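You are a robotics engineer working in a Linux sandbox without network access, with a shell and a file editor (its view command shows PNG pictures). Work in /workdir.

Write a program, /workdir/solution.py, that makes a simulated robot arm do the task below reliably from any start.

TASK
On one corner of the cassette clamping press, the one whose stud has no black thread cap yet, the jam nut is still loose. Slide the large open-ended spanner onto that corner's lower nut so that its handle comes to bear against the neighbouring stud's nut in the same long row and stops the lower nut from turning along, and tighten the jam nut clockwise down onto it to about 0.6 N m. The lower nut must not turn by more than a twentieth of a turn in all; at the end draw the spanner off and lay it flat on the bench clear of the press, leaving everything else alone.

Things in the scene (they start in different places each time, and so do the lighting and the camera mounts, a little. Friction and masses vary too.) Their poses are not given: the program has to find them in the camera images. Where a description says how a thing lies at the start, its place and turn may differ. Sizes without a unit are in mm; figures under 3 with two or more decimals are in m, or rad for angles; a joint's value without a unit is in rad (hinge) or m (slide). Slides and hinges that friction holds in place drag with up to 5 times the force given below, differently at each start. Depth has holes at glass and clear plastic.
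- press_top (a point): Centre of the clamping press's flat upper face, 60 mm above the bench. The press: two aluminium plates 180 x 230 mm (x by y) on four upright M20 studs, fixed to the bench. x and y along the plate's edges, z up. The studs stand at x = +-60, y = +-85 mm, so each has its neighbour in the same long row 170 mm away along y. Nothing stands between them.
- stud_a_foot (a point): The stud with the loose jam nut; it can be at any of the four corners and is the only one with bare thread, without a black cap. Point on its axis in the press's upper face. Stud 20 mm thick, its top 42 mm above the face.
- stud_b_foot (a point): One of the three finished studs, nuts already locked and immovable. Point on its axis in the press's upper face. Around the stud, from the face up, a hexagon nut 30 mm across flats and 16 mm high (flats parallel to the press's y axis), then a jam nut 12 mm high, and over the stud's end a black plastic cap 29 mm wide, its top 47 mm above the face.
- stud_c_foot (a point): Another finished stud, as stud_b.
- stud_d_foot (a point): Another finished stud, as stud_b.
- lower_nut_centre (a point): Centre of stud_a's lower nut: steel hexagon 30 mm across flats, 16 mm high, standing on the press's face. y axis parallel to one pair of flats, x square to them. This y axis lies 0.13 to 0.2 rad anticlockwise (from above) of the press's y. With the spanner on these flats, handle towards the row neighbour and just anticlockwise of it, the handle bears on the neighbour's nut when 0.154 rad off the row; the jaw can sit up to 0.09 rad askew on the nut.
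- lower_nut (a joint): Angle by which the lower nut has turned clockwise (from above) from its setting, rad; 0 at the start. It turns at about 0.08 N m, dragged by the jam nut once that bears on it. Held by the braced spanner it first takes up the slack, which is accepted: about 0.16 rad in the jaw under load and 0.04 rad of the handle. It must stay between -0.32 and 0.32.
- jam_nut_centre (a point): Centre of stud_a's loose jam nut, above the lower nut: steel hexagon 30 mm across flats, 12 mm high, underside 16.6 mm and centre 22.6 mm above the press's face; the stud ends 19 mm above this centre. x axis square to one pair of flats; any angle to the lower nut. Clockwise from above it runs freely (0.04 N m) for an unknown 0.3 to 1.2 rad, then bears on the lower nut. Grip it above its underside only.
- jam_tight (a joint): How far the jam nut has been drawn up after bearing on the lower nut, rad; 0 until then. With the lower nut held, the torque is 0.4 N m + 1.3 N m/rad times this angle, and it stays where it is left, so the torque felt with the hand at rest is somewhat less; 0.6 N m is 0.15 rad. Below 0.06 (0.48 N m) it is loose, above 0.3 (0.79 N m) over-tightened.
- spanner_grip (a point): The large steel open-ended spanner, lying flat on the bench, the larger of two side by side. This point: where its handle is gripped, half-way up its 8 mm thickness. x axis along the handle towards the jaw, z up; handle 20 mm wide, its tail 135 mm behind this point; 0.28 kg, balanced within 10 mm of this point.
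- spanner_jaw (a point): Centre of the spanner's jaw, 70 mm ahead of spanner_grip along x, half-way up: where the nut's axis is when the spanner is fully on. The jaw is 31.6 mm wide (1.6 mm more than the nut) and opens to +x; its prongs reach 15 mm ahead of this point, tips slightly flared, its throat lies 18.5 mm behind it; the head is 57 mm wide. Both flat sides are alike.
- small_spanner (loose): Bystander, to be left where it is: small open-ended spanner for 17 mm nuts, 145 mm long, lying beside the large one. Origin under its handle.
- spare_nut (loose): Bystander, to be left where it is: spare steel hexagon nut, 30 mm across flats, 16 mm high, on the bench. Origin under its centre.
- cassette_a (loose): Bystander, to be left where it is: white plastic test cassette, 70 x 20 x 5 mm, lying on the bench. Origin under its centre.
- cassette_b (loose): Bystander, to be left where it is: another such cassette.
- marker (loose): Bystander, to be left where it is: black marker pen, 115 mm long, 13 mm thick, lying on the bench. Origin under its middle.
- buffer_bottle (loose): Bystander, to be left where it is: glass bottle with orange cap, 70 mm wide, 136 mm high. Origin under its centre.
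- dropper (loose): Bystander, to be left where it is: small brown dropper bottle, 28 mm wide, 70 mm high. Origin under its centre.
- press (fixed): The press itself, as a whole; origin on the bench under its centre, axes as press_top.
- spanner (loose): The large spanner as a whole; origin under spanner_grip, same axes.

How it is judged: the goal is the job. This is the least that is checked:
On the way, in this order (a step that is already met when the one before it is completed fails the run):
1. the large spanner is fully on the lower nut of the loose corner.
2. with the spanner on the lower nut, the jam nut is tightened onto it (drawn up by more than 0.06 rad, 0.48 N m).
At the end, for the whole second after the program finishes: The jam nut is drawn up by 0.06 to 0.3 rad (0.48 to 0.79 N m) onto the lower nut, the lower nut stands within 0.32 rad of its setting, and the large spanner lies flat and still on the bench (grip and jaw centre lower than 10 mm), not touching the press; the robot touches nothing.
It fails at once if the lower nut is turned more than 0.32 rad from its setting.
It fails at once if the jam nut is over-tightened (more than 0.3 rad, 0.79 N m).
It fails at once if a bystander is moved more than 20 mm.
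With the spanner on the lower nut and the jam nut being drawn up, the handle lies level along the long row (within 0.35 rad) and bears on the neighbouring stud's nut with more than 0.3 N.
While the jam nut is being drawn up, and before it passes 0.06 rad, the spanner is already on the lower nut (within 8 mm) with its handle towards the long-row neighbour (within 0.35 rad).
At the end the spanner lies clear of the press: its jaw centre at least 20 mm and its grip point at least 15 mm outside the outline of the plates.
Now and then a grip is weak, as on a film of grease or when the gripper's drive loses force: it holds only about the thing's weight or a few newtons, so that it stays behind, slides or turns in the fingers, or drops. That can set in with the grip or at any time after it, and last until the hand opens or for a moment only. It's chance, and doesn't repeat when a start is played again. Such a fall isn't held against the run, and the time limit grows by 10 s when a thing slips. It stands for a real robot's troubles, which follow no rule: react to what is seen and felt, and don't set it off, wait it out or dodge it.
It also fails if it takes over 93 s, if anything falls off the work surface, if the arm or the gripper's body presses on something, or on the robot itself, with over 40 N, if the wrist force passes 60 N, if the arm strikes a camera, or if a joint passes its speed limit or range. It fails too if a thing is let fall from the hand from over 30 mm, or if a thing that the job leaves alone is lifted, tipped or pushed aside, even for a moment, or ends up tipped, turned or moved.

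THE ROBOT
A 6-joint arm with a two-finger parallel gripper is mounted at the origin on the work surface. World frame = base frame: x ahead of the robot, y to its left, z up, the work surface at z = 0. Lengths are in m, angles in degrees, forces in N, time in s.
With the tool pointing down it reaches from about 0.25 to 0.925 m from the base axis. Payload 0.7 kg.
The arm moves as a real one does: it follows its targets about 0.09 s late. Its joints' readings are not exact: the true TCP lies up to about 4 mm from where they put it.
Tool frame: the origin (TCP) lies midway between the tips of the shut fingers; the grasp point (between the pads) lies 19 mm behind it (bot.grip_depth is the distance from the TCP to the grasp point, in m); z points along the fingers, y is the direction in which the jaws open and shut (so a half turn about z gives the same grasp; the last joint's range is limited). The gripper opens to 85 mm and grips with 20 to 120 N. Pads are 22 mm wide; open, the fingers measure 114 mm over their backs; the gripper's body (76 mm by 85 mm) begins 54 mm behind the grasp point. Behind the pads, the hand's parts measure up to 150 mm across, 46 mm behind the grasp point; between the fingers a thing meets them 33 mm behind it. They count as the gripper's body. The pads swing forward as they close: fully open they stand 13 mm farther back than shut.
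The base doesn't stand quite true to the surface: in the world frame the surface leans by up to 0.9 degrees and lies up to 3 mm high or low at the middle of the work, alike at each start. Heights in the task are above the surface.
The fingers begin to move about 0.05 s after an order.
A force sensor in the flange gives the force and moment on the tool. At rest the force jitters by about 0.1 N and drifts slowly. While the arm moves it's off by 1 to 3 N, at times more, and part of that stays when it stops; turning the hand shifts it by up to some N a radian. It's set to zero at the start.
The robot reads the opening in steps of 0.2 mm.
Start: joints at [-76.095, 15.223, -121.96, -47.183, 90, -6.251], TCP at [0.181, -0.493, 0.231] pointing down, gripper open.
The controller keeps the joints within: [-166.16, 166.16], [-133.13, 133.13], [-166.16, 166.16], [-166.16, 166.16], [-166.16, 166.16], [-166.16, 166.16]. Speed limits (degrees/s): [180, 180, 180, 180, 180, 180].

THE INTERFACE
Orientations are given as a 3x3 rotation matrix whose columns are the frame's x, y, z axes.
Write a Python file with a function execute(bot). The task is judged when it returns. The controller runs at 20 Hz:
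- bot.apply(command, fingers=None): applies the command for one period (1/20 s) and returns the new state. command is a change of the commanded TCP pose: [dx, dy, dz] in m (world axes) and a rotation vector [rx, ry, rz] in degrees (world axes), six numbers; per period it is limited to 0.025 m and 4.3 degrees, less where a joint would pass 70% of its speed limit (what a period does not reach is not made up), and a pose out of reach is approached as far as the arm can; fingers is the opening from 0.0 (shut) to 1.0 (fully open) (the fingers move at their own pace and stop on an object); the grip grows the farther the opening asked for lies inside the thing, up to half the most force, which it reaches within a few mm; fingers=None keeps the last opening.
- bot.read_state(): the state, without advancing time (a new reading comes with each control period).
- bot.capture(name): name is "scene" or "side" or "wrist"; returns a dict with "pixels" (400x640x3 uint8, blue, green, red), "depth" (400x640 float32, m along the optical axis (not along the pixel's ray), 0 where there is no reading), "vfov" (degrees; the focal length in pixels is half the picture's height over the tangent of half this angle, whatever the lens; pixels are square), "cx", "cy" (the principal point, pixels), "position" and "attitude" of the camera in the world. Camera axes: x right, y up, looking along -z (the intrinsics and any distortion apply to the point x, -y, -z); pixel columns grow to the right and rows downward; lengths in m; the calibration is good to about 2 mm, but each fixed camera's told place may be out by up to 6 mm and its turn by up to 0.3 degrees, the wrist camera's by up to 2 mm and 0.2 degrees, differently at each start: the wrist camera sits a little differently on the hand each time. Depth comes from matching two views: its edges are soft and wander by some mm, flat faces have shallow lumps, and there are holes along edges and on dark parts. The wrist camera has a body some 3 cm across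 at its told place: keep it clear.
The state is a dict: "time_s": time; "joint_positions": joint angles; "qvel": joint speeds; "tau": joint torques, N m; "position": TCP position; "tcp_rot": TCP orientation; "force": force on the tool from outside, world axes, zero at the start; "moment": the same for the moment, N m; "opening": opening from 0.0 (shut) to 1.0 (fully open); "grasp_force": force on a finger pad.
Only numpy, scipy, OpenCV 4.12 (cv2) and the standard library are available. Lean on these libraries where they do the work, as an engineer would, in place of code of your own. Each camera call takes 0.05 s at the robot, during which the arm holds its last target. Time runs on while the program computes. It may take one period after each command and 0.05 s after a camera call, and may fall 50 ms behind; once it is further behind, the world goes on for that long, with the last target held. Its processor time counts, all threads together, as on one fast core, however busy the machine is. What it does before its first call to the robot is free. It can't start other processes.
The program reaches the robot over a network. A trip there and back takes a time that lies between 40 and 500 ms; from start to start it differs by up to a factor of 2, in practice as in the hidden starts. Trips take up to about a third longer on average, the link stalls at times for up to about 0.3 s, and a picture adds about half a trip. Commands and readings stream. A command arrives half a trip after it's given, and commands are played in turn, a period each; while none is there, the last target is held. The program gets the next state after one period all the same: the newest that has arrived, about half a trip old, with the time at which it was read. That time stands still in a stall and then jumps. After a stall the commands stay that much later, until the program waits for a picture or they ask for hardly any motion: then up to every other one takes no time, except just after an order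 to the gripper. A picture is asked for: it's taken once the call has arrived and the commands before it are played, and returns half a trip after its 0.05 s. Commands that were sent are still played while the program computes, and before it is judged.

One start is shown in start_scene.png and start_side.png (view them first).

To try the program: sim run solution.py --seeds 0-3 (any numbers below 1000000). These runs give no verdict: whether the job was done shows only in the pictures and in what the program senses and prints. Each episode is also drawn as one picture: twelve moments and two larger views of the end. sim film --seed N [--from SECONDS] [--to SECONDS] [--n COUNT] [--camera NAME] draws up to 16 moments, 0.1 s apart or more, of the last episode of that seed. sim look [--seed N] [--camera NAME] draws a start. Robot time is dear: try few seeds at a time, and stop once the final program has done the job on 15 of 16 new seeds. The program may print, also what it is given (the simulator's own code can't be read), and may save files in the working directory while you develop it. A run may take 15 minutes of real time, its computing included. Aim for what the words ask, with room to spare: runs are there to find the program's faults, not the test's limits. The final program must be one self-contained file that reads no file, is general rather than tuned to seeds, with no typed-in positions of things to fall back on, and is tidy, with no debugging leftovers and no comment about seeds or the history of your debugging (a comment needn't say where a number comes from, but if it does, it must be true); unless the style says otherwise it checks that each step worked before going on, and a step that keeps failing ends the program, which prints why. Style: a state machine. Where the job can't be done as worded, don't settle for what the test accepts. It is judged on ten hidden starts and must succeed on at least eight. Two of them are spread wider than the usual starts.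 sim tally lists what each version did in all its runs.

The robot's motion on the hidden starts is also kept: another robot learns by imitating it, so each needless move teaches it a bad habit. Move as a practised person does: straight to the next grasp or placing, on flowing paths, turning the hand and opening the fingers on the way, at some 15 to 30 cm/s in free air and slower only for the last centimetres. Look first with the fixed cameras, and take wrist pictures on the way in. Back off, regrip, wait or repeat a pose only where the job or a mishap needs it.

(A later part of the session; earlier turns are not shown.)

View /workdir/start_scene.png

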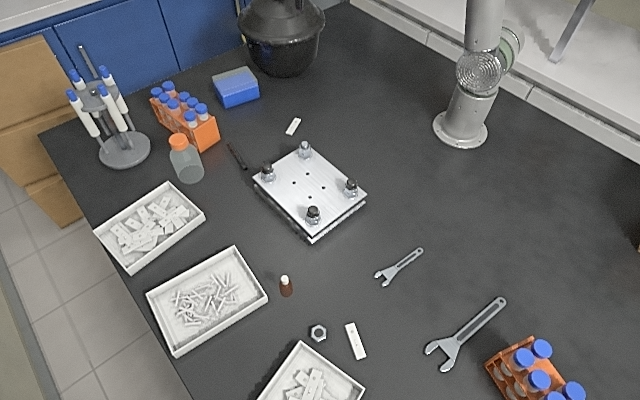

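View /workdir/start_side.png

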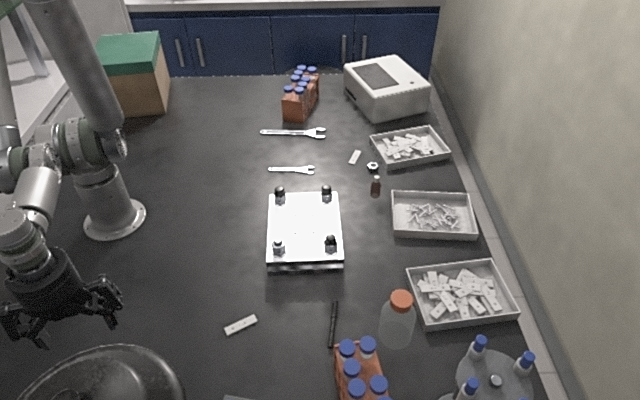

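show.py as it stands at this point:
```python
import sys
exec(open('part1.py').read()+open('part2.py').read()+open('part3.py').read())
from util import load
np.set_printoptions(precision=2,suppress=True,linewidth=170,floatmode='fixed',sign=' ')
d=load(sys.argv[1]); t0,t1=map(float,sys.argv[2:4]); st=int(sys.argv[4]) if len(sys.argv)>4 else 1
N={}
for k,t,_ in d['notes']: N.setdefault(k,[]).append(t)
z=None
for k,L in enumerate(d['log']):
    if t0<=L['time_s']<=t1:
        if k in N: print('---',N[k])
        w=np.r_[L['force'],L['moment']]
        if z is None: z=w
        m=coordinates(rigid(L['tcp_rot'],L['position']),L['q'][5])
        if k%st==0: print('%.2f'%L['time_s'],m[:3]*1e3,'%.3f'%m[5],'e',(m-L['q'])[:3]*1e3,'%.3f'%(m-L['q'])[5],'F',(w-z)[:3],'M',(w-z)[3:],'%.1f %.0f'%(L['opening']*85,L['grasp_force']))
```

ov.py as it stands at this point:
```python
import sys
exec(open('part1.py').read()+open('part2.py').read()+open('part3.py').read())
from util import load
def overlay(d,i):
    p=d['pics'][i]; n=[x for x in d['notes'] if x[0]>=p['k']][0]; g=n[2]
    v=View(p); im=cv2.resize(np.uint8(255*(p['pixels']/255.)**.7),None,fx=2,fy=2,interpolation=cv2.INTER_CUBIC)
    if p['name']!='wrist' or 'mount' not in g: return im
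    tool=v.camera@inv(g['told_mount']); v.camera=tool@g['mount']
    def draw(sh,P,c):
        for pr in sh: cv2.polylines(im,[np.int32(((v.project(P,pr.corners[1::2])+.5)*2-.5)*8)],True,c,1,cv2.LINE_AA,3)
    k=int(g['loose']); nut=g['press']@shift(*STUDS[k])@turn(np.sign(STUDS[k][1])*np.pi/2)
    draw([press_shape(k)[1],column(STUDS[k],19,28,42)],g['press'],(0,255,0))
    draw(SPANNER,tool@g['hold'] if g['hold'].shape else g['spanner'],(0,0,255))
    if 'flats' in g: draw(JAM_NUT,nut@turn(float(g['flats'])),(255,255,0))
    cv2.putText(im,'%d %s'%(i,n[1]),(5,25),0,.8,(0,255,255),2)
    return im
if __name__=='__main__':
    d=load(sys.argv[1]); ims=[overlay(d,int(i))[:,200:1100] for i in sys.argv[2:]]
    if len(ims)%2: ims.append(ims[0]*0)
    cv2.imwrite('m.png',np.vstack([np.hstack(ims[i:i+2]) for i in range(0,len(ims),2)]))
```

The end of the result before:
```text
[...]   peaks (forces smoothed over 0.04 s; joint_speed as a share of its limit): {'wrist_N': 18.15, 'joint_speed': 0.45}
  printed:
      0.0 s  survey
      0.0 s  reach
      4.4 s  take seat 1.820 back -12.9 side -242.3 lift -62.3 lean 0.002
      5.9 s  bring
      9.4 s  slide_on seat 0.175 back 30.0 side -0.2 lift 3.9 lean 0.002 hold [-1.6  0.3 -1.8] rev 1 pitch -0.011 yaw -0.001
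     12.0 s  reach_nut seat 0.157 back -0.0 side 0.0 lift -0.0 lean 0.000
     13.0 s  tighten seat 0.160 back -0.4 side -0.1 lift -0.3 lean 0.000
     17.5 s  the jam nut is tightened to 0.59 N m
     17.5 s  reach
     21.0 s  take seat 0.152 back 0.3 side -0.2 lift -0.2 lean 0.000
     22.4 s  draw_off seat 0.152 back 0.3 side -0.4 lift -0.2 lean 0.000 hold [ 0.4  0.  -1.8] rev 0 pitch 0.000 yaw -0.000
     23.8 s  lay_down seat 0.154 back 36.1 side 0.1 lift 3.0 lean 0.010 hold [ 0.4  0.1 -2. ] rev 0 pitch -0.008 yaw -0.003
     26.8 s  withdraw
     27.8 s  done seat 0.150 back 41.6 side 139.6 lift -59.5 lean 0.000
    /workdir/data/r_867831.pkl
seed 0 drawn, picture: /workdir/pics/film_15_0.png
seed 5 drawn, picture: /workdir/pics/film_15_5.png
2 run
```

```bash
cd /workdir; python3 show.py data/r_861361.pkl 9.6 13.5 2; python3 show.py data/r_861361.pkl 15.0 19 2;python3 show.py data/r_861361.pkl 21.0 23.3 2; python3 show.py data/r_861361.pkl 25.3 26.8 2; echo; python3 show.py data/r_867831.pkl 13.6 17.6 2;  python3 ov.py data/r_867831.pkl 4 5 6 7
```

View /workdir/m.png

View /workdir/pics/film_15_5.png

```text
9.66 [596.96 -90.68  91.36] -1.417 e [ 0.31 -2.61 11.91] 0.001 F [-0.86 -0.52 -0.59] M [-0.01  0.00  0.01] 17.9 59
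9.76 [596.93 -90.20  80.05] -1.422 e [-0.48 -1.11  6.87] 0.001 F [-1.18  0.73 -1.67] M [ 0.01 -0.00  0.01] 17.9 59
9.86 [596.61 -89.68  72.54] -1.426 e [-1.36  0.47  2.45] 0.001 F [-2.73  0.99 -1.91] M [ 0.03  0.03  0.01] 17.9 59
9.96 [596.73 -89.56  69.12] -1.428 e [-1.77  1.61  1.71] 0.002 F [-2.24  0.22 -1.47] M [-0.01  0.01  0.01] 17.9 59
10.06 [596.37 -89.46  66.08] -1.429 e [-2.48  2.38  0.41] 0.003 F [-1.38  2.38 -1.47] M [ 0.06  0.01  0.02] 17.9 59
10.16 [597.82 -89.84  64.85] -1.429 e [-1.11  2.16 -0.43] 0.003 F [-1.55  1.81 -1.80] M [ 0.03 -0.01  0.02] 17.9 59
10.26 [599.65 -90.31  65.50] -1.429 e [ 0.73  1.69  0.22] 0.003 F [-2.39  0.77 -1.86] M [-0.01 -0.01  0.01] 17.9 59
10.36 [600.07 -90.61  65.74] -1.430 e [ 1.15  1.38  0.47] 0.003 F [-1.73  0.21 -1.48] M [ 0.02  0.00 -0.00] 17.9 59
10.46 [600.39 -91.76  66.12] -1.431 e [ 1.46  0.23  0.85] 0.002 F [-1.62  1.52 -2.35] M [ 0.05  0.01  0.02] 17.9 59
10.56 [600.81 -92.75  66.58] -1.432 e [ 1.89 -0.76  1.30] 0.001 F [-2.07  1.33 -1.63] M [ 0.03  0.03  0.01] 17.9 59
10.66 [599.96 -92.68  66.18] -1.432 e [ 1.03 -0.69  0.91] 0.001 F [-0.70  0.13 -1.41] M [ 0.00 -0.00  0.01] 17.9 59
10.76 [598.70 -92.35  65.32] -1.432 e [-0.23 -0.36  0.05] 0.001 F [-2.41  0.59 -0.99] M [ 0.04  0.03  0.02] 17.9 59
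--- ['slide_on']
10.86 [598.31 -92.25  64.83] -1.432 e [-0.63 -0.20 -0.44] 0.001 F [-1.76  1.04 -1.15] M [ 0.03  0.02  0.02] 17.9 59
10.96 [598.31 -92.25  64.83] -1.433 e [-0.73  0.52 -0.44] 0.000 F [-1.71  1.14 -1.40] M [ 0.02  0.02  0.01] 17.9 59
11.06 [597.65 -92.09  64.30] -1.433 e [-1.62  2.38 -0.94] 0.000 F [-1.20  1.22 -1.42] M [ 0.08  0.00  0.01] 17.9 59
11.16 [598.02 -93.45  64.46] -1.433 e [-1.52  3.00 -0.76] -0.000 F [-2.69  1.64 -2.59] M [ 0.04  0.03  0.02] 17.9 59
11.26 [599.43 -95.84  65.30] -1.433 e [-0.39  2.59  0.10] -0.000 F [-2.62  0.43 -1.73] M [ 0.02  0.04  0.01] 17.9 59
11.36 [600.34 -98.16  65.93] -1.433 e [ 0.25  2.25  0.75] -0.000 F [-2.40  1.21 -2.07] M [ 0.04  0.03  0.01] 17.9 59
11.46 [ 600.20 -100.35   65.53] -1.433 e [-0.17  2.04  0.38] -0.000 F [-0.90  0.86 -2.31] M [ 0.02 -0.01  0.01] 17.9 59
11.56 [ 599.74 -102.43   64.67] -1.433 e [-0.90  1.94 -0.45] -0.000 F [-2.01  1.39 -1.52] M [ 0.04  0.01  0.02] 17.9 59
11.66 [ 600.30 -104.54   64.70] -1.433 e [-0.61  1.82 -0.40] -0.000 F [-1.59  0.91 -1.11] M [ 0.04  0.01  0.01] 17.9 59
11.76 [ 601.14 -106.51   65.19] -1.433 e [-0.05  1.83  0.11] -0.000 F [-1.74  0.73 -1.35] M [ 0.02  0.01  0.01] 17.9 59
11.86 [ 601.60 -108.47   65.54] -1.433 e [ 0.13  1.85  0.48] -0.000 F [-1.81  1.17 -1.86] M [ 0.04  0.00  0.01] 17.9 59
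11.96 [ 601.57 -110.48   65.35] -1.433 e [-0.17  1.82  0.32] -0.000 F [-0.50  1.30 -2.27] M [ 0.04 -0.00  0.02] 17.9 59
12.06 [ 601.47 -112.47   64.81] -1.433 e [-0.54  1.81 -0.20] -0.000 F [-1.51  1.80 -2.43] M [ 0.03  0.01  0.01] 17.9 59
12.16 [ 601.77 -114.44   64.65] -1.433 e [-0.52  1.82 -0.34] -0.000 F [-1.53  1.70 -2.25] M [ 0.04  0.00  0.01] 17.9 59
12.26 [ 602.34 -116.41   64.94] -1.433 e [-0.23  1.83 -0.02] -0.000 F [-2.21  2.44 -1.78] M [ 0.04  0.03  0.02] 17.9 59
12.36 [ 602.76 -118.38   65.20] -1.433 e [-0.07  1.79  0.27] -0.000 F [-1.76  1.97 -1.82] M [ 0.05  0.04 -0.01] 17.9 59
12.46 [ 602.91 -120.29   65.13] -1.433 e [-0.10  1.13  0.20] -0.000 F [-2.20  1.70 -1.84] M [ 0.04  0.00  0.01] 17.9 59
12.56 [ 602.90 -121.59   64.86] -1.433 e [-0.15  0.11 -0.06] -0.000 F [-1.41  1.78 -1.88] M [ 0.03 -0.00  0.01] 17.9 59
12.66 [ 602.91 -121.96   64.72] -1.433 e [-0.21 -0.27  0.00] 0.001 F [-0.91  1.74 -1.42] M [ 0.05 -0.00  0.01] 17.9 59
12.76 [ 603.15 -122.07   64.66] -1.433 e [-0.30 -0.43  0.83] 0.005 F [-1.41  1.73 -1.29] M [ 0.05 -0.00  0.02] 17.9 59
12.86 [ 603.24 -122.10   63.76] -1.438 e [-0.70 -0.54  1.26] 0.007 F [-1.69  0.97 -1.56] M [ 0.02 -0.00  0.02] 17.9 59
12.96 [ 603.05 -122.04   62.00] -1.445 e [-1.22 -0.53  0.37] 0.004 F [-1.17  0.46 -0.91] M [ 0.01 -0.00  0.02] 17.9 59
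13.06 [ 603.83 -122.28   61.48] -1.450 e [-0.51 -0.79  0.05] 0.000 F [-1.35  1.01  0.49] M [ 0.03 -0.02  0.03] 17.9 59
13.16 [ 604.36 -122.45   61.50] -1.452 e [ 0.02 -0.95  0.07] -0.001 F [-1.43  1.00 -0.73] M [ 0.03 -0.01  0.02] 17.9 59
13.26 [ 604.42 -122.46   61.50] -1.453 e [ 0.08 -0.97  0.07] -0.002 F [-1.62  1.00 -1.25] M [ 0.01  0.01  0.01] 17.9 59
13.36 [ 604.72 -122.53   61.75] -1.453 e [ 0.38 -1.03  0.32] -0.002 F [-2.12  0.78  1.12] M [ 0.06  0.04  0.02] 21.4 0
--- ['reach_nut']
13.46 [ 605.09 -122.59   62.05] -1.453 e [ 0.75 -1.10  0.61] -0.002 F [-2.64  1.47  1.38] M [ 0.09  0.05  0.01] 35.9 0
15.03 [ 613.95 -193.57   94.09] -1.232 e [ 1.73 -1.56  9.01] -0.007 F [ 0.00  0.00  0.00] M [ 0.00  0.00  0.00] 50.0 0
15.13 [ 613.33 -193.31   85.66] -1.226 e [ 1.07 -1.36  5.24] -0.002 F [-1.37  1.09 -0.63] M [-0.01  0.02  0.00] 50.0 0
15.23 [ 611.67 -192.52   80.19] -1.225 e [-0.61 -0.60  2.04] -0.002 F [ 1.02  0.87 -0.78] M [ 0.02 -0.01  0.01] 50.0 0
15.33 [ 611.22 -192.24   77.98] -1.225 e [-1.06 -0.34  0.15] -0.002 F [ 0.52  0.86 -0.51] M [-0.00 -0.01  0.00] 50.0 0
15.43 [ 611.10 -192.14   77.25] -1.225 e [-1.18 -0.23 -0.58] -0.002 F [ 0.31  0.54 -0.60] M [-0.00  0.01 -0.00] 50.0 0
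15.53 [ 611.06 -192.08   77.02] -1.225 e [-1.23 -0.17 -0.82] -0.002 F [-0.08  0.45 -0.53] M [-0.01  0.01  0.00] 50.0 0
15.63 [ 611.41 -192.21   77.25] -1.225 e [-0.87 -0.30 -0.58] -0.002 F [ 0.89  0.72 -0.58] M [-0.00 -0.01  0.00] 50.0 0
15.73 [ 612.16 -192.51   77.72] -1.225 e [-0.13 -0.60 -0.11] -0.002 F [ 1.28  1.32 -0.28] M [ 0.01 -0.03  0.01] 50.0 0
15.83 [ 612.32 -192.57   77.81] -1.225 e [ 0.03 -0.66 -0.02] -0.002 F [ 0.62  1.49 -0.77] M [ 0.02  0.00  0.01] 46.5 0
15.93 [ 612.32 -192.56   77.81] -1.225 e [ 0.04 -0.65 -0.02] -0.001 F [ 0.75  1.67 -0.59] M [ 0.03  0.01  0.01] 31.9 0
16.03 [ 612.35 -192.66   77.97] -1.225 e [ 0.07 -0.75  0.13] -0.001 F [-7.14  1.95 12.23] M [ 0.25  1.48  0.02] 28.2 65
16.13 [ 612.35 -192.65   77.97] -1.225 e [ 0.07 -0.74  0.13] -0.001 F [-7.58  2.09 12.10] M [ 0.19  1.52  0.02] 28.2 65
16.23 [ 612.35 -192.65   77.97] -1.225 e [ 0.21 -0.74 -0.21] 0.021 F [-7.41  2.26 11.93] M [ 0.19  1.52  0.04] 28.2 65
16.33 [ 612.35 -192.65   77.96] -1.249 e [ 0.35 -0.74 -0.55] 0.050 F [-7.91  1.66 12.68] M [ 0.18  1.57  0.08] 28.2 65
16.43 [ 612.34 -192.66   77.96] -1.299 e [ 0.49 -0.75 -0.90] 0.065 F [-8.17  0.16 12.62] M [ 0.16  1.61  0.07] 28.2 65
16.53 [ 612.33 -192.66   77.96] -1.362 e [ 0.64 -0.75 -1.25] 0.067 F [-8.13  1.81 13.11] M [ 0.15  1.73  0.07] 28.2 65
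16.63 [ 612.32 -192.66   77.95] -1.427 e [ 0.81 -0.76 -1.60] 0.067 F [-8.08  1.76 12.54] M [ 0.17  1.85  0.09] 28.2 65
16.73 [ 612.27 -192.65   77.99] -1.492 e [ 0.96 -0.74 -1.90] 0.067 F [-6.31  1.32 11.33] M [ 0.03  1.63  0.07] 28.2 65
16.83 [ 612.18 -192.62   78.06] -1.556 e [ 1.09 -0.72 -2.16] 0.067 F [-3.39 -0.47  7.53] M [-0.20  1.13  0.06] 28.2 64
16.93 [ 612.12 -192.60   78.11] -1.621 e [ 1.14 -0.69 -2.29] 0.068 F [-0.91 -3.02  4.05] M [-0.39  0.79  0.05] 28.2 64
17.03 [ 612.08 -192.59   78.12] -1.686 e [ 1.15 -0.68 -2.33] 0.068 F [-0.93 -2.54  5.52] M [-0.45  0.64  0.07] 28.2 64
17.13 [ 612.05 -192.58   78.12] -1.751 e [ 1.12 -0.68 -2.34] 0.068 F [-0.46 -2.88  5.15] M [-0.50  0.63  0.05] 28.2 64
17.23 [ 612.03 -192.57   78.12] -1.816 e [ 1.10 -0.67 -2.35] 0.068 F [ 0.28 -4.37  4.17] M [-0.54  0.63  0.05] 28.2 64
17.33 [ 612.00 -192.57   78.12] -1.881 e [ 1.08 -0.66 -2.35] 0.068 F [ 0.50 -4.06  3.35] M [-0.56  0.63  0.06] 28.2 64
17.43 [ 611.98 -192.56   78.12] -1.946 e [ 1.05 -0.65 -2.35] 0.068 F [ 0.03 -4.78  3.14] M [-0.57  0.64  0.05] 28.2 64
17.53 [ 611.96 -192.55   78.11] -2.011 e [ 1.03 -0.64 -2.35] 0.068 F [ 0.86 -4.10  2.10] M [-0.57  0.65  0.06] 28.2 64
17.63 [ 611.94 -192.54   78.11] -2.075 e [ 1.01 -0.63 -2.35] 0.069 F [ 0.95 -4.07  3.17] M [-0.61  0.64  0.40] 28.2 64
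17.73 [ 611.92 -192.53   78.11] -2.140 e [ 0.99 -0.62 -2.36] 0.049 F [ 0.21 -4.92  4.09] M [-0.62  0.65  0.41] 28.2 64
17.83 [ 611.90 -192.52   78.11] -2.182 e [ 0.97 -0.62 -2.36] 0.032 F [ 1.11 -5.04  4.44] M [-0.61  0.65  0.46] 28.2 64
17.93 [ 611.89 -192.52   78.11] -2.210 e [ 0.96 -0.61 -2.36] 0.029 F [ 1.54 -5.52  5.20] M [-0.63  0.62  0.49] 28.2 64
18.03 [ 611.88 -192.51   78.11] -2.235 e [ 0.95 -0.60 -2.36] 0.029 F [ 1.59 -6.12  5.23] M [-0.64  0.61  0.52] 28.2 64
18.13 [ 611.87 -192.51   78.11] -2.260 e [ 0.95 -0.60 -2.36] 0.029 F [ 1.08 -5.93  4.39] M [-0.61  0.63  0.54] 28.2 64
18.23 [ 611.86 -192.50   78.11] -2.285 e [ 0.94 -0.60 -2.36] 0.029 F [ 0.45 -7.53  4.24] M [-0.64  0.67  0.57] 28.2 64
18.33 [ 611.86 -192.50   78.11] -2.310 e [ 0.93 -0.59 -2.36] 0.029 F [ 1.85 -7.42  4.80] M [-0.65  0.65  0.60] 28.2 64
18.43 [ 611.85 -192.49   78.11] -2.330 e [ 0.92 -0.59 -2.36] 0.009 F [ 0.98 -6.92  5.32] M [-0.66  0.63  0.62] 28.2 64
18.53 [ 611.85 -192.49   78.11] -2.334 e [ 0.92 -0.58 -2.36] 0.005 F [ 1.64 -6.82  5.53] M [-0.65  0.64  0.62] 28.2 64
18.63 [ 611.85 -192.49   78.11] -2.334 e [ 0.92 -0.59 -2.36] 0.004 F [ 1.73 -6.95  4.84] M [-0.64  0.64  0.63] 28.2 64
18.73 [ 611.69 -192.24   77.86] -2.337 e [ 0.76 -0.34 -2.61] 0.002 F [ 5.86 -3.77 -0.71] M [-0.15 -0.19  0.02] 38.8 0
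18.83 [ 611.88 -192.35   78.64] -2.338 e [ 0.95 -0.44 -1.83] 0.001 F [ 5.65 -3.65 -0.47] M [-0.18 -0.19  0.03] 49.8 0
--- ['the jam nut is tightened to 0.59 N m', 'reach']
18.93 [ 612.20 -192.49   79.90] -2.338 e [ 1.27 -0.58 -0.57] 0.001 F [ 6.69 -4.63 -1.06] M [-0.20 -0.21  0.02] 50.0 0
21.01 [ 603.65 -122.93   65.84] -1.455 e [-0.90 -0.02  2.85] 0.001 F [ 0.00  0.00  0.00] M [ 0.00  0.00  0.00] 38.1 0
21.11 [ 603.71 -122.84   62.64] -1.456 e [-0.85  0.06  0.92] 0.001 F [ 1.16 -0.60  0.75] M [-0.02  0.02 -0.02] 38.1 0
21.21 [ 603.69 -122.79   61.15] -1.456 e [-0.88  0.11 -0.48] 0.000 F [ 0.40 -0.54  0.93] M [-0.00  0.01 -0.02] 38.1 0
21.31 [ 603.73 -122.76   60.99] -1.456 e [-0.83  0.14 -0.63] 0.000 F [ 0.11 -0.31  0.64] M [-0.01  0.02 -0.02] 38.1 0
21.41 [ 603.74 -122.74   60.99] -1.456 e [-0.82  0.16 -0.63] 0.000 F [ 0.03  0.21  1.37] M [-0.00  0.01 -0.02] 38.1 0
21.51 [ 604.38 -122.92   61.37] -1.457 e [-0.19 -0.03 -0.26] 0.000 F [ 0.08  0.29 -0.10] M [ 0.01  0.02 -0.01] 38.1 0
21.61 [ 604.75 -123.03   61.59] -1.457 e [ 0.19 -0.13 -0.04] 0.000 F [ 0.49 -0.21 -0.48] M [-0.00  0.02 -0.01] 38.1 0
21.71 [ 604.75 -123.02   61.59] -1.457 e [ 0.19 -0.13 -0.04] 0.000 F [ 0.59 -0.24 -0.65] M [-0.01  0.02 -0.01] 27.2 0
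21.81 [ 604.69 -123.13   61.72] -1.457 e [ 0.12 -0.23  0.10] -0.000 F [-17.40   0.96  20.59] M [ 0.28  3.51 -0.00] 17.9 60
21.91 [ 604.69 -123.13   61.73] -1.457 e [ 0.13 -0.23  0.10] -0.000 F [-17.45   0.85  21.31] M [ 0.25  3.56 -0.01] 17.9 60
--- ['draw_off']
22.01 [ 604.69 -123.13   61.72] -1.457 e [ 0.14 -0.34  0.09] -0.000 F [-17.44   0.95  21.36] M [ 0.26  3.56 -0.02] 17.9 60
22.11 [ 604.69 -123.13   61.73] -1.457 e [ 0.30 -1.78 -0.03] -0.000 F [-17.41   0.76  21.10] M [ 0.25  3.55  0.03] 17.9 60
22.21 [ 604.71 -123.10   61.74] -1.459 e [ 0.71 -5.15 -0.30] -0.002 F [-18.02  -4.08  17.73] M [-0.65  3.69  0.04] 17.9 60
22.31 [ 604.61 -122.37   61.77] -1.461 e [ 1.08 -8.38 -0.61] -0.004 F [-15.19 -10.94  16.08] M [-1.96  3.15  0.09] 17.9 59
22.41 [ 604.28 -119.29   61.80] -1.462 e [ 1.20 -9.26 -0.92] -0.005 F [-14.47 -10.36  15.69] M [-1.57  3.00  0.11] 17.9 59
22.51 [ 604.00 -114.29   61.87] -1.460 e [ 1.38 -8.22 -1.18] -0.004 F [-11.42  -5.46  13.34] M [-0.90  2.35  0.19] 17.9 59
22.61 [ 603.73 -109.43   61.95] -1.459 e [ 1.57 -7.32 -1.44] -0.002 F [-9.24 -5.09  9.25] M [-0.72  1.69  0.28] 17.9 59
22.71 [ 603.36 -104.62   62.03] -1.458 e [ 1.66 -6.47 -1.69] -0.001 F [-3.07 -3.39  4.31] M [-0.48  0.94  0.34] 17.9 59
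22.81 [ 602.55 -100.07   62.09] -1.458 e [ 1.30 -5.88 -1.96] -0.001 F [-2.87 -2.06  1.52] M [-0.32  0.66  0.24] 17.6 59
22.91 [601.14 -94.89  62.31] -1.458 e [ 0.34 -4.57 -2.07] -0.001 F [ 0.17 -0.73 -2.03] M [-0.05  0.02 -0.03] 17.6 59
23.01 [600.56 -90.48  63.55] -1.457 e [ 0.07 -2.82 -1.06] 0.000 F [-0.61 -0.42 -2.67] M [-0.06  0.04 -0.02] 17.6 59
23.11 [600.55 -87.57  64.78] -1.456 e [ 0.15 -0.61  0.12] 0.001 F [-0.87 -1.13 -2.95] M [-0.12  0.25  0.04] 17.6 59
25.37 [360.39 -46.47  13.85] -1.452 e [ 0.60  1.67  2.66] 0.004 F [ 0.44 -0.58  0.13] M [-0.05 -0.02  0.00] 17.6 59
25.47 [360.19 -47.25  12.87] -1.453 e [ 0.40  0.89  1.88] 0.003 F [ 0.89 -0.13  0.29] M [-0.05 -0.02 -0.00] 17.6 59
25.57 [359.68 -48.58  11.39] -1.455 e [-0.12 -0.45  1.36] 0.001 F [ 0.80 -1.17 -0.63] M [-0.08 -0.02 -0.01] 17.6 59
25.67 [358.96 -48.73   9.63] -1.456 e [-0.85 -0.62  1.06] 0.000 F [ 0.31 -0.33  0.38] M [-0.05 -0.02 -0.01] 17.6 59
25.77 [358.69 -48.62   8.28] -1.456 e [-1.12 -0.53  1.21] 0.000 F [ 0.31 -0.22  1.22] M [-0.04 -0.00  0.01] 17.6 59
25.87 [359.58 -48.88   7.18] -1.459 e [-0.23 -0.81  1.61] -0.002 F [ 0.18 -0.36  0.15] M [-0.06 -0.01 -0.00] 17.6 59
25.97 [360.17 -49.05   5.78] -1.459 e [ 0.35 -1.01  1.71] -0.003 F [ 0.33 -0.92  1.00] M [-0.08 -0.03 -0.00] 17.6 59
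26.07 [360.04 -49.01   4.22] -1.460 e [ 0.21 -0.98  1.65] -0.003 F [ 0.24 -0.65  1.22] M [-0.05 -0.02  0.01] 17.6 59
26.17 [359.79 -48.70   2.53] -1.460 e [-0.04 -0.69  1.46] -0.003 F [ 0.31 -0.85 -0.43] M [-0.07 -0.00 -0.01] 17.6 59
26.27 [360.21 -48.36   1.72] -1.458 e [ 0.37 -0.38  2.12] -0.002 F [-2.27 -1.20 12.20] M [-0.10  0.37  0.02] 17.6 60
26.37 [361.02 -48.39   1.66] -1.458 e [ 0.99 -0.22  1.31] -0.000 F [-4.34 -0.72 25.54] M [ 0.14  0.84  0.05] 17.6 62
26.47 [361.20 -48.44   1.67] -1.458 e [ 0.98 -0.07 -0.04] 0.001 F [-3.75 -0.15 22.63] M [ 0.14  0.72  0.05] 17.6 61
26.57 [361.20 -48.44   1.67] -1.458 e [ 0.98 -0.07 -0.04] 0.000 F [-4.14 -0.22 22.61] M [ 0.14  0.73  0.08] 17.6 61
26.67 [360.43 -48.19   0.95] -1.458 e [ 0.22  0.17 -0.76] 0.000 F [ 0.42 -0.27  2.83] M [-0.01  0.00 -0.01] 28.4 0
--- ['withdraw']
26.77 [360.02 -48.06   0.62] -1.458 e [-0.20  0.30 -1.30] 0.000 F [ 0.46 -1.21  2.49] M [-0.02  0.00 -0.00] 38.1 0

13.66 [494.16  -0.73  97.37] -1.019 e [  0.80   0.17  10.84] -0.033 F [ 0.43 -1.33 -1.39] M [-0.01  0.01 -0.00] 50.0 0
13.76 [493.30  -0.62  89.06] -0.989 e [-0.09  0.23  7.22] -0.006 F [ 1.47 -1.11 -1.02] M [ 0.03 -0.03 -0.02] 50.0 0
13.86 [492.98  -0.58  83.52] -0.983 e [-0.43  0.25  3.99] -0.000 F [ 0.39 -1.22 -0.96] M [ 0.00 -0.02 -0.02] 50.0 0
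13.96 [492.95  -0.58  80.40] -0.982 e [-0.46  0.25  1.21] 0.001 F [ 0.43 -0.45 -0.48] M [ 0.05  0.01  0.01] 50.0 0
14.06 [492.82  -0.56  79.45] -0.982 e [-0.59  0.26  0.26] 0.001 F [ 0.53 -1.15 -0.59] M [ 0.01 -0.00 -0.00] 50.0 0
14.16 [492.84  -0.56  79.27] -0.982 e [-0.57  0.26  0.08] 0.001 F [ 0.26 -0.87 -0.64] M [ 0.01  0.00 -0.00] 50.0 0
14.26 [492.86  -0.56  79.12] -0.982 e [-0.55  0.26 -0.07] 0.001 F [ 0.51 -0.83 -0.89] M [ 0.02 -0.02 -0.00] 38.1 0
14.36 [493.39  -0.39  79.55] -0.982 e [-0.02  0.44  0.36] 0.001 F [-3.07  4.10  5.56] M [ 0.93  0.55  0.01] 28.0 65
14.46 [493.41  -0.39  79.56] -0.982 e [ 0.00  0.43  0.37] 0.001 F [-2.94  4.21  5.01] M [ 0.95  0.63 -0.00] 28.0 65
14.56 [493.41  -0.39  79.56] -0.982 e [ 0.00  0.42  0.35] 0.008 F [-2.86  4.23  5.13] M [ 0.94  0.64  0.00] 28.0 65
14.66 [493.42  -0.39  79.57] -0.994 e [ 0.00  0.40  0.30] 0.034 F [-2.46  4.47  5.33] M [ 0.97  0.60  0.08] 28.0 65
14.76 [493.43  -0.38  79.57] -1.034 e [ 0.01  0.39  0.25] 0.057 F [-1.53  4.51  5.84] M [ 1.02  0.48  0.06] 28.0 65
14.86 [493.44  -0.37  79.57] -1.094 e [ 0.02  0.38  0.18] 0.062 F [-0.38  4.83  4.76] M [ 1.13  0.33  0.06] 28.0 65
14.96 [493.45  -0.36  79.58] -1.158 e [ 0.04  0.34  0.12] 0.062 F [-0.03  5.94  4.83] M [ 1.18  0.24  0.07] 28.0 65
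15.06 [493.46  -0.35  79.58] -1.223 e [ 0.05  0.30  0.10] 0.062 F [ 0.49  6.76  3.67] M [ 1.22  0.08  0.05] 28.0 65
15.16 [493.48  -0.34  79.59] -1.288 e [ 0.07  0.24  0.06] 0.062 F [ 1.73  6.63  3.37] M [ 1.26 -0.11  0.05] 28.0 65
15.26 [493.49  -0.32  79.60] -1.353 e [ 0.08  0.18  0.07] 0.062 F [ 1.83  6.57  2.94] M [ 1.29 -0.26  0.04] 28.0 65
15.36 [493.51  -0.31  79.61] -1.419 e [ 0.10  0.11  0.08] 0.062 F [ 3.90  5.59  2.28] M [ 1.24 -0.42  0.03] 28.0 65
15.46 [493.53  -0.30  79.61] -1.484 e [ 0.12  0.03  0.09] 0.062 F [ 4.22  5.93  2.78] M [ 1.23 -0.57  0.03] 28.0 65
15.56 [493.54  -0.23  79.62] -1.549 e [ 0.13  0.03  0.10] 0.062 F [ 4.94  3.62  1.49] M [ 0.76 -0.78 -0.00] 28.0 65
15.66 [493.56  -0.22  79.63] -1.614 e [ 0.15  0.01  0.10] 0.062 F [ 7.21  2.06  1.45] M [ 0.72 -0.98 -0.02] 28.0 65
15.76 [493.58  -0.22  79.64] -1.679 e [ 0.16  0.01  0.11] 0.062 F [ 7.54  3.84  0.46] M [ 0.76 -1.15 -0.00] 28.0 65
15.86 [493.59  -0.22  79.64] -1.744 e [ 0.16  0.01  0.12] 0.062 F [ 9.17  2.81  0.80] M [ 0.79 -1.29  0.04] 28.0 65
15.96 [493.61  -0.22  79.65] -1.809 e [ 0.12  0.01  0.12] 0.062 F [ 9.46  2.96 -0.30] M [ 0.71 -1.51 -0.02] 28.0 65
16.06 [493.67  -0.23  79.66] -1.874 e [ 0.09  0.00  0.14] 0.062 F [ 8.91  2.17 -0.01] M [ 0.71 -1.31  0.06] 28.0 65
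16.16 [493.71  -0.24  79.68] -1.938 e [ 0.07 -0.00  0.15] 0.063 F [ 9.40  1.77 -1.35] M [ 0.65 -1.30  0.33] 28.0 64
16.26 [493.74  -0.24  79.69] -2.002 e [ 0.03 -0.01  0.16] 0.043 F [ 9.99  2.30 -1.53] M [ 0.64 -1.35  0.34] 28.0 64
16.36 [493.77  -0.25  79.70] -2.042 e [-0.01 -0.02  0.17] 0.028 F [ 9.43  2.19 -1.72] M [ 0.61 -1.34  0.38] 28.0 64
16.46 [493.80  -0.25  79.70] -2.069 e [-0.05 -0.02  0.17] 0.026 F [10.05  2.52 -1.98] M [ 0.62 -1.26  0.41] 28.0 64
16.56 [493.80  -0.26  79.70] -2.094 e [-0.09 -0.02  0.18] 0.026 F [10.13  2.13 -2.96] M [ 0.64 -1.31  0.45] 28.0 64
16.66 [493.83  -0.26  79.71] -2.119 e [-0.12 -0.03  0.18] 0.026 F [ 8.23  2.58 -2.06] M [ 0.62 -1.21  0.50] 28.0 64
16.76 [493.86  -0.27  79.69] -2.144 e [-0.14 -0.04  0.16] 0.026 F [ 7.19  1.16 -0.20] M [ 0.54 -1.07  0.45] 28.0 64
16.86 [493.88  -0.27  79.68] -2.169 e [-0.14 -0.04  0.16] 0.026 F [ 7.53  1.83 -0.37] M [ 0.60 -1.03  0.54] 28.0 64
16.96 [493.90  -0.27  79.68] -2.194 e [-0.13 -0.04  0.16] 0.014 F [ 8.07  2.11 -1.11] M [ 0.57 -1.01  0.56] 28.0 64
17.06 [493.90  -0.28  79.68] -2.203 e [-0.13 -0.05  0.16] 0.005 F [ 7.81  1.56 -1.33] M [ 0.54 -0.98  0.55] 28.0 64
17.16 [493.90  -0.28  79.68] -2.204 e [-0.13 -0.05  0.16] 0.004 F [ 7.73  1.66 -0.92] M [ 0.54 -1.00  0.55] 28.0 64
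17.26 [493.49  -0.49  79.43] -2.206 e [-0.54 -0.26 -0.10] 0.002 F [ 2.77 -1.19 -0.36] M [-0.04 -0.10 -0.03] 32.7 0
17.36 [493.02  -0.44  79.02] -2.207 e [-1.01 -0.21 -0.51] 0.001 F [ 3.47 -0.53 -0.82] M [ 0.01 -0.19 -0.02] 47.4 0
17.46 [492.76  -0.48  78.82] -2.208 e [-1.27 -0.25 -0.71] 0.000 F [ 3.34 -0.89 -1.46] M [-0.02 -0.19 -0.03] 50.0 0
--- ['the jam nut is tightened to 0.59 N m', 'reach']
17.56 [493.02  -0.53  78.87] -2.208 e [-1.01 -0.29 -1.17] -0.000 F [ 3.43 -1.23 -1.23] M [-0.04 -0.18 -0.05] 50.0 0
Traceback (most recent call last):
  File "/workdir/ov.py", line 18, in <module>
    d=load(sys.argv[1]); ims=[overlay(d,int(i))[:,200:1100] for i in sys.argv[2:]]
                              ~~~~~~~^^^^^^^^^^
  File "/workdir/ov.py", line 14, in overlay
    if 'flats' in g: draw(JAM_NUT,nut@turn(float(g['flats'])),(255,255,0))
                                           ~~~~~^^^^^^^^^^^^
TypeError: float() argument must be a string or a real number, not 'NoneType'
```

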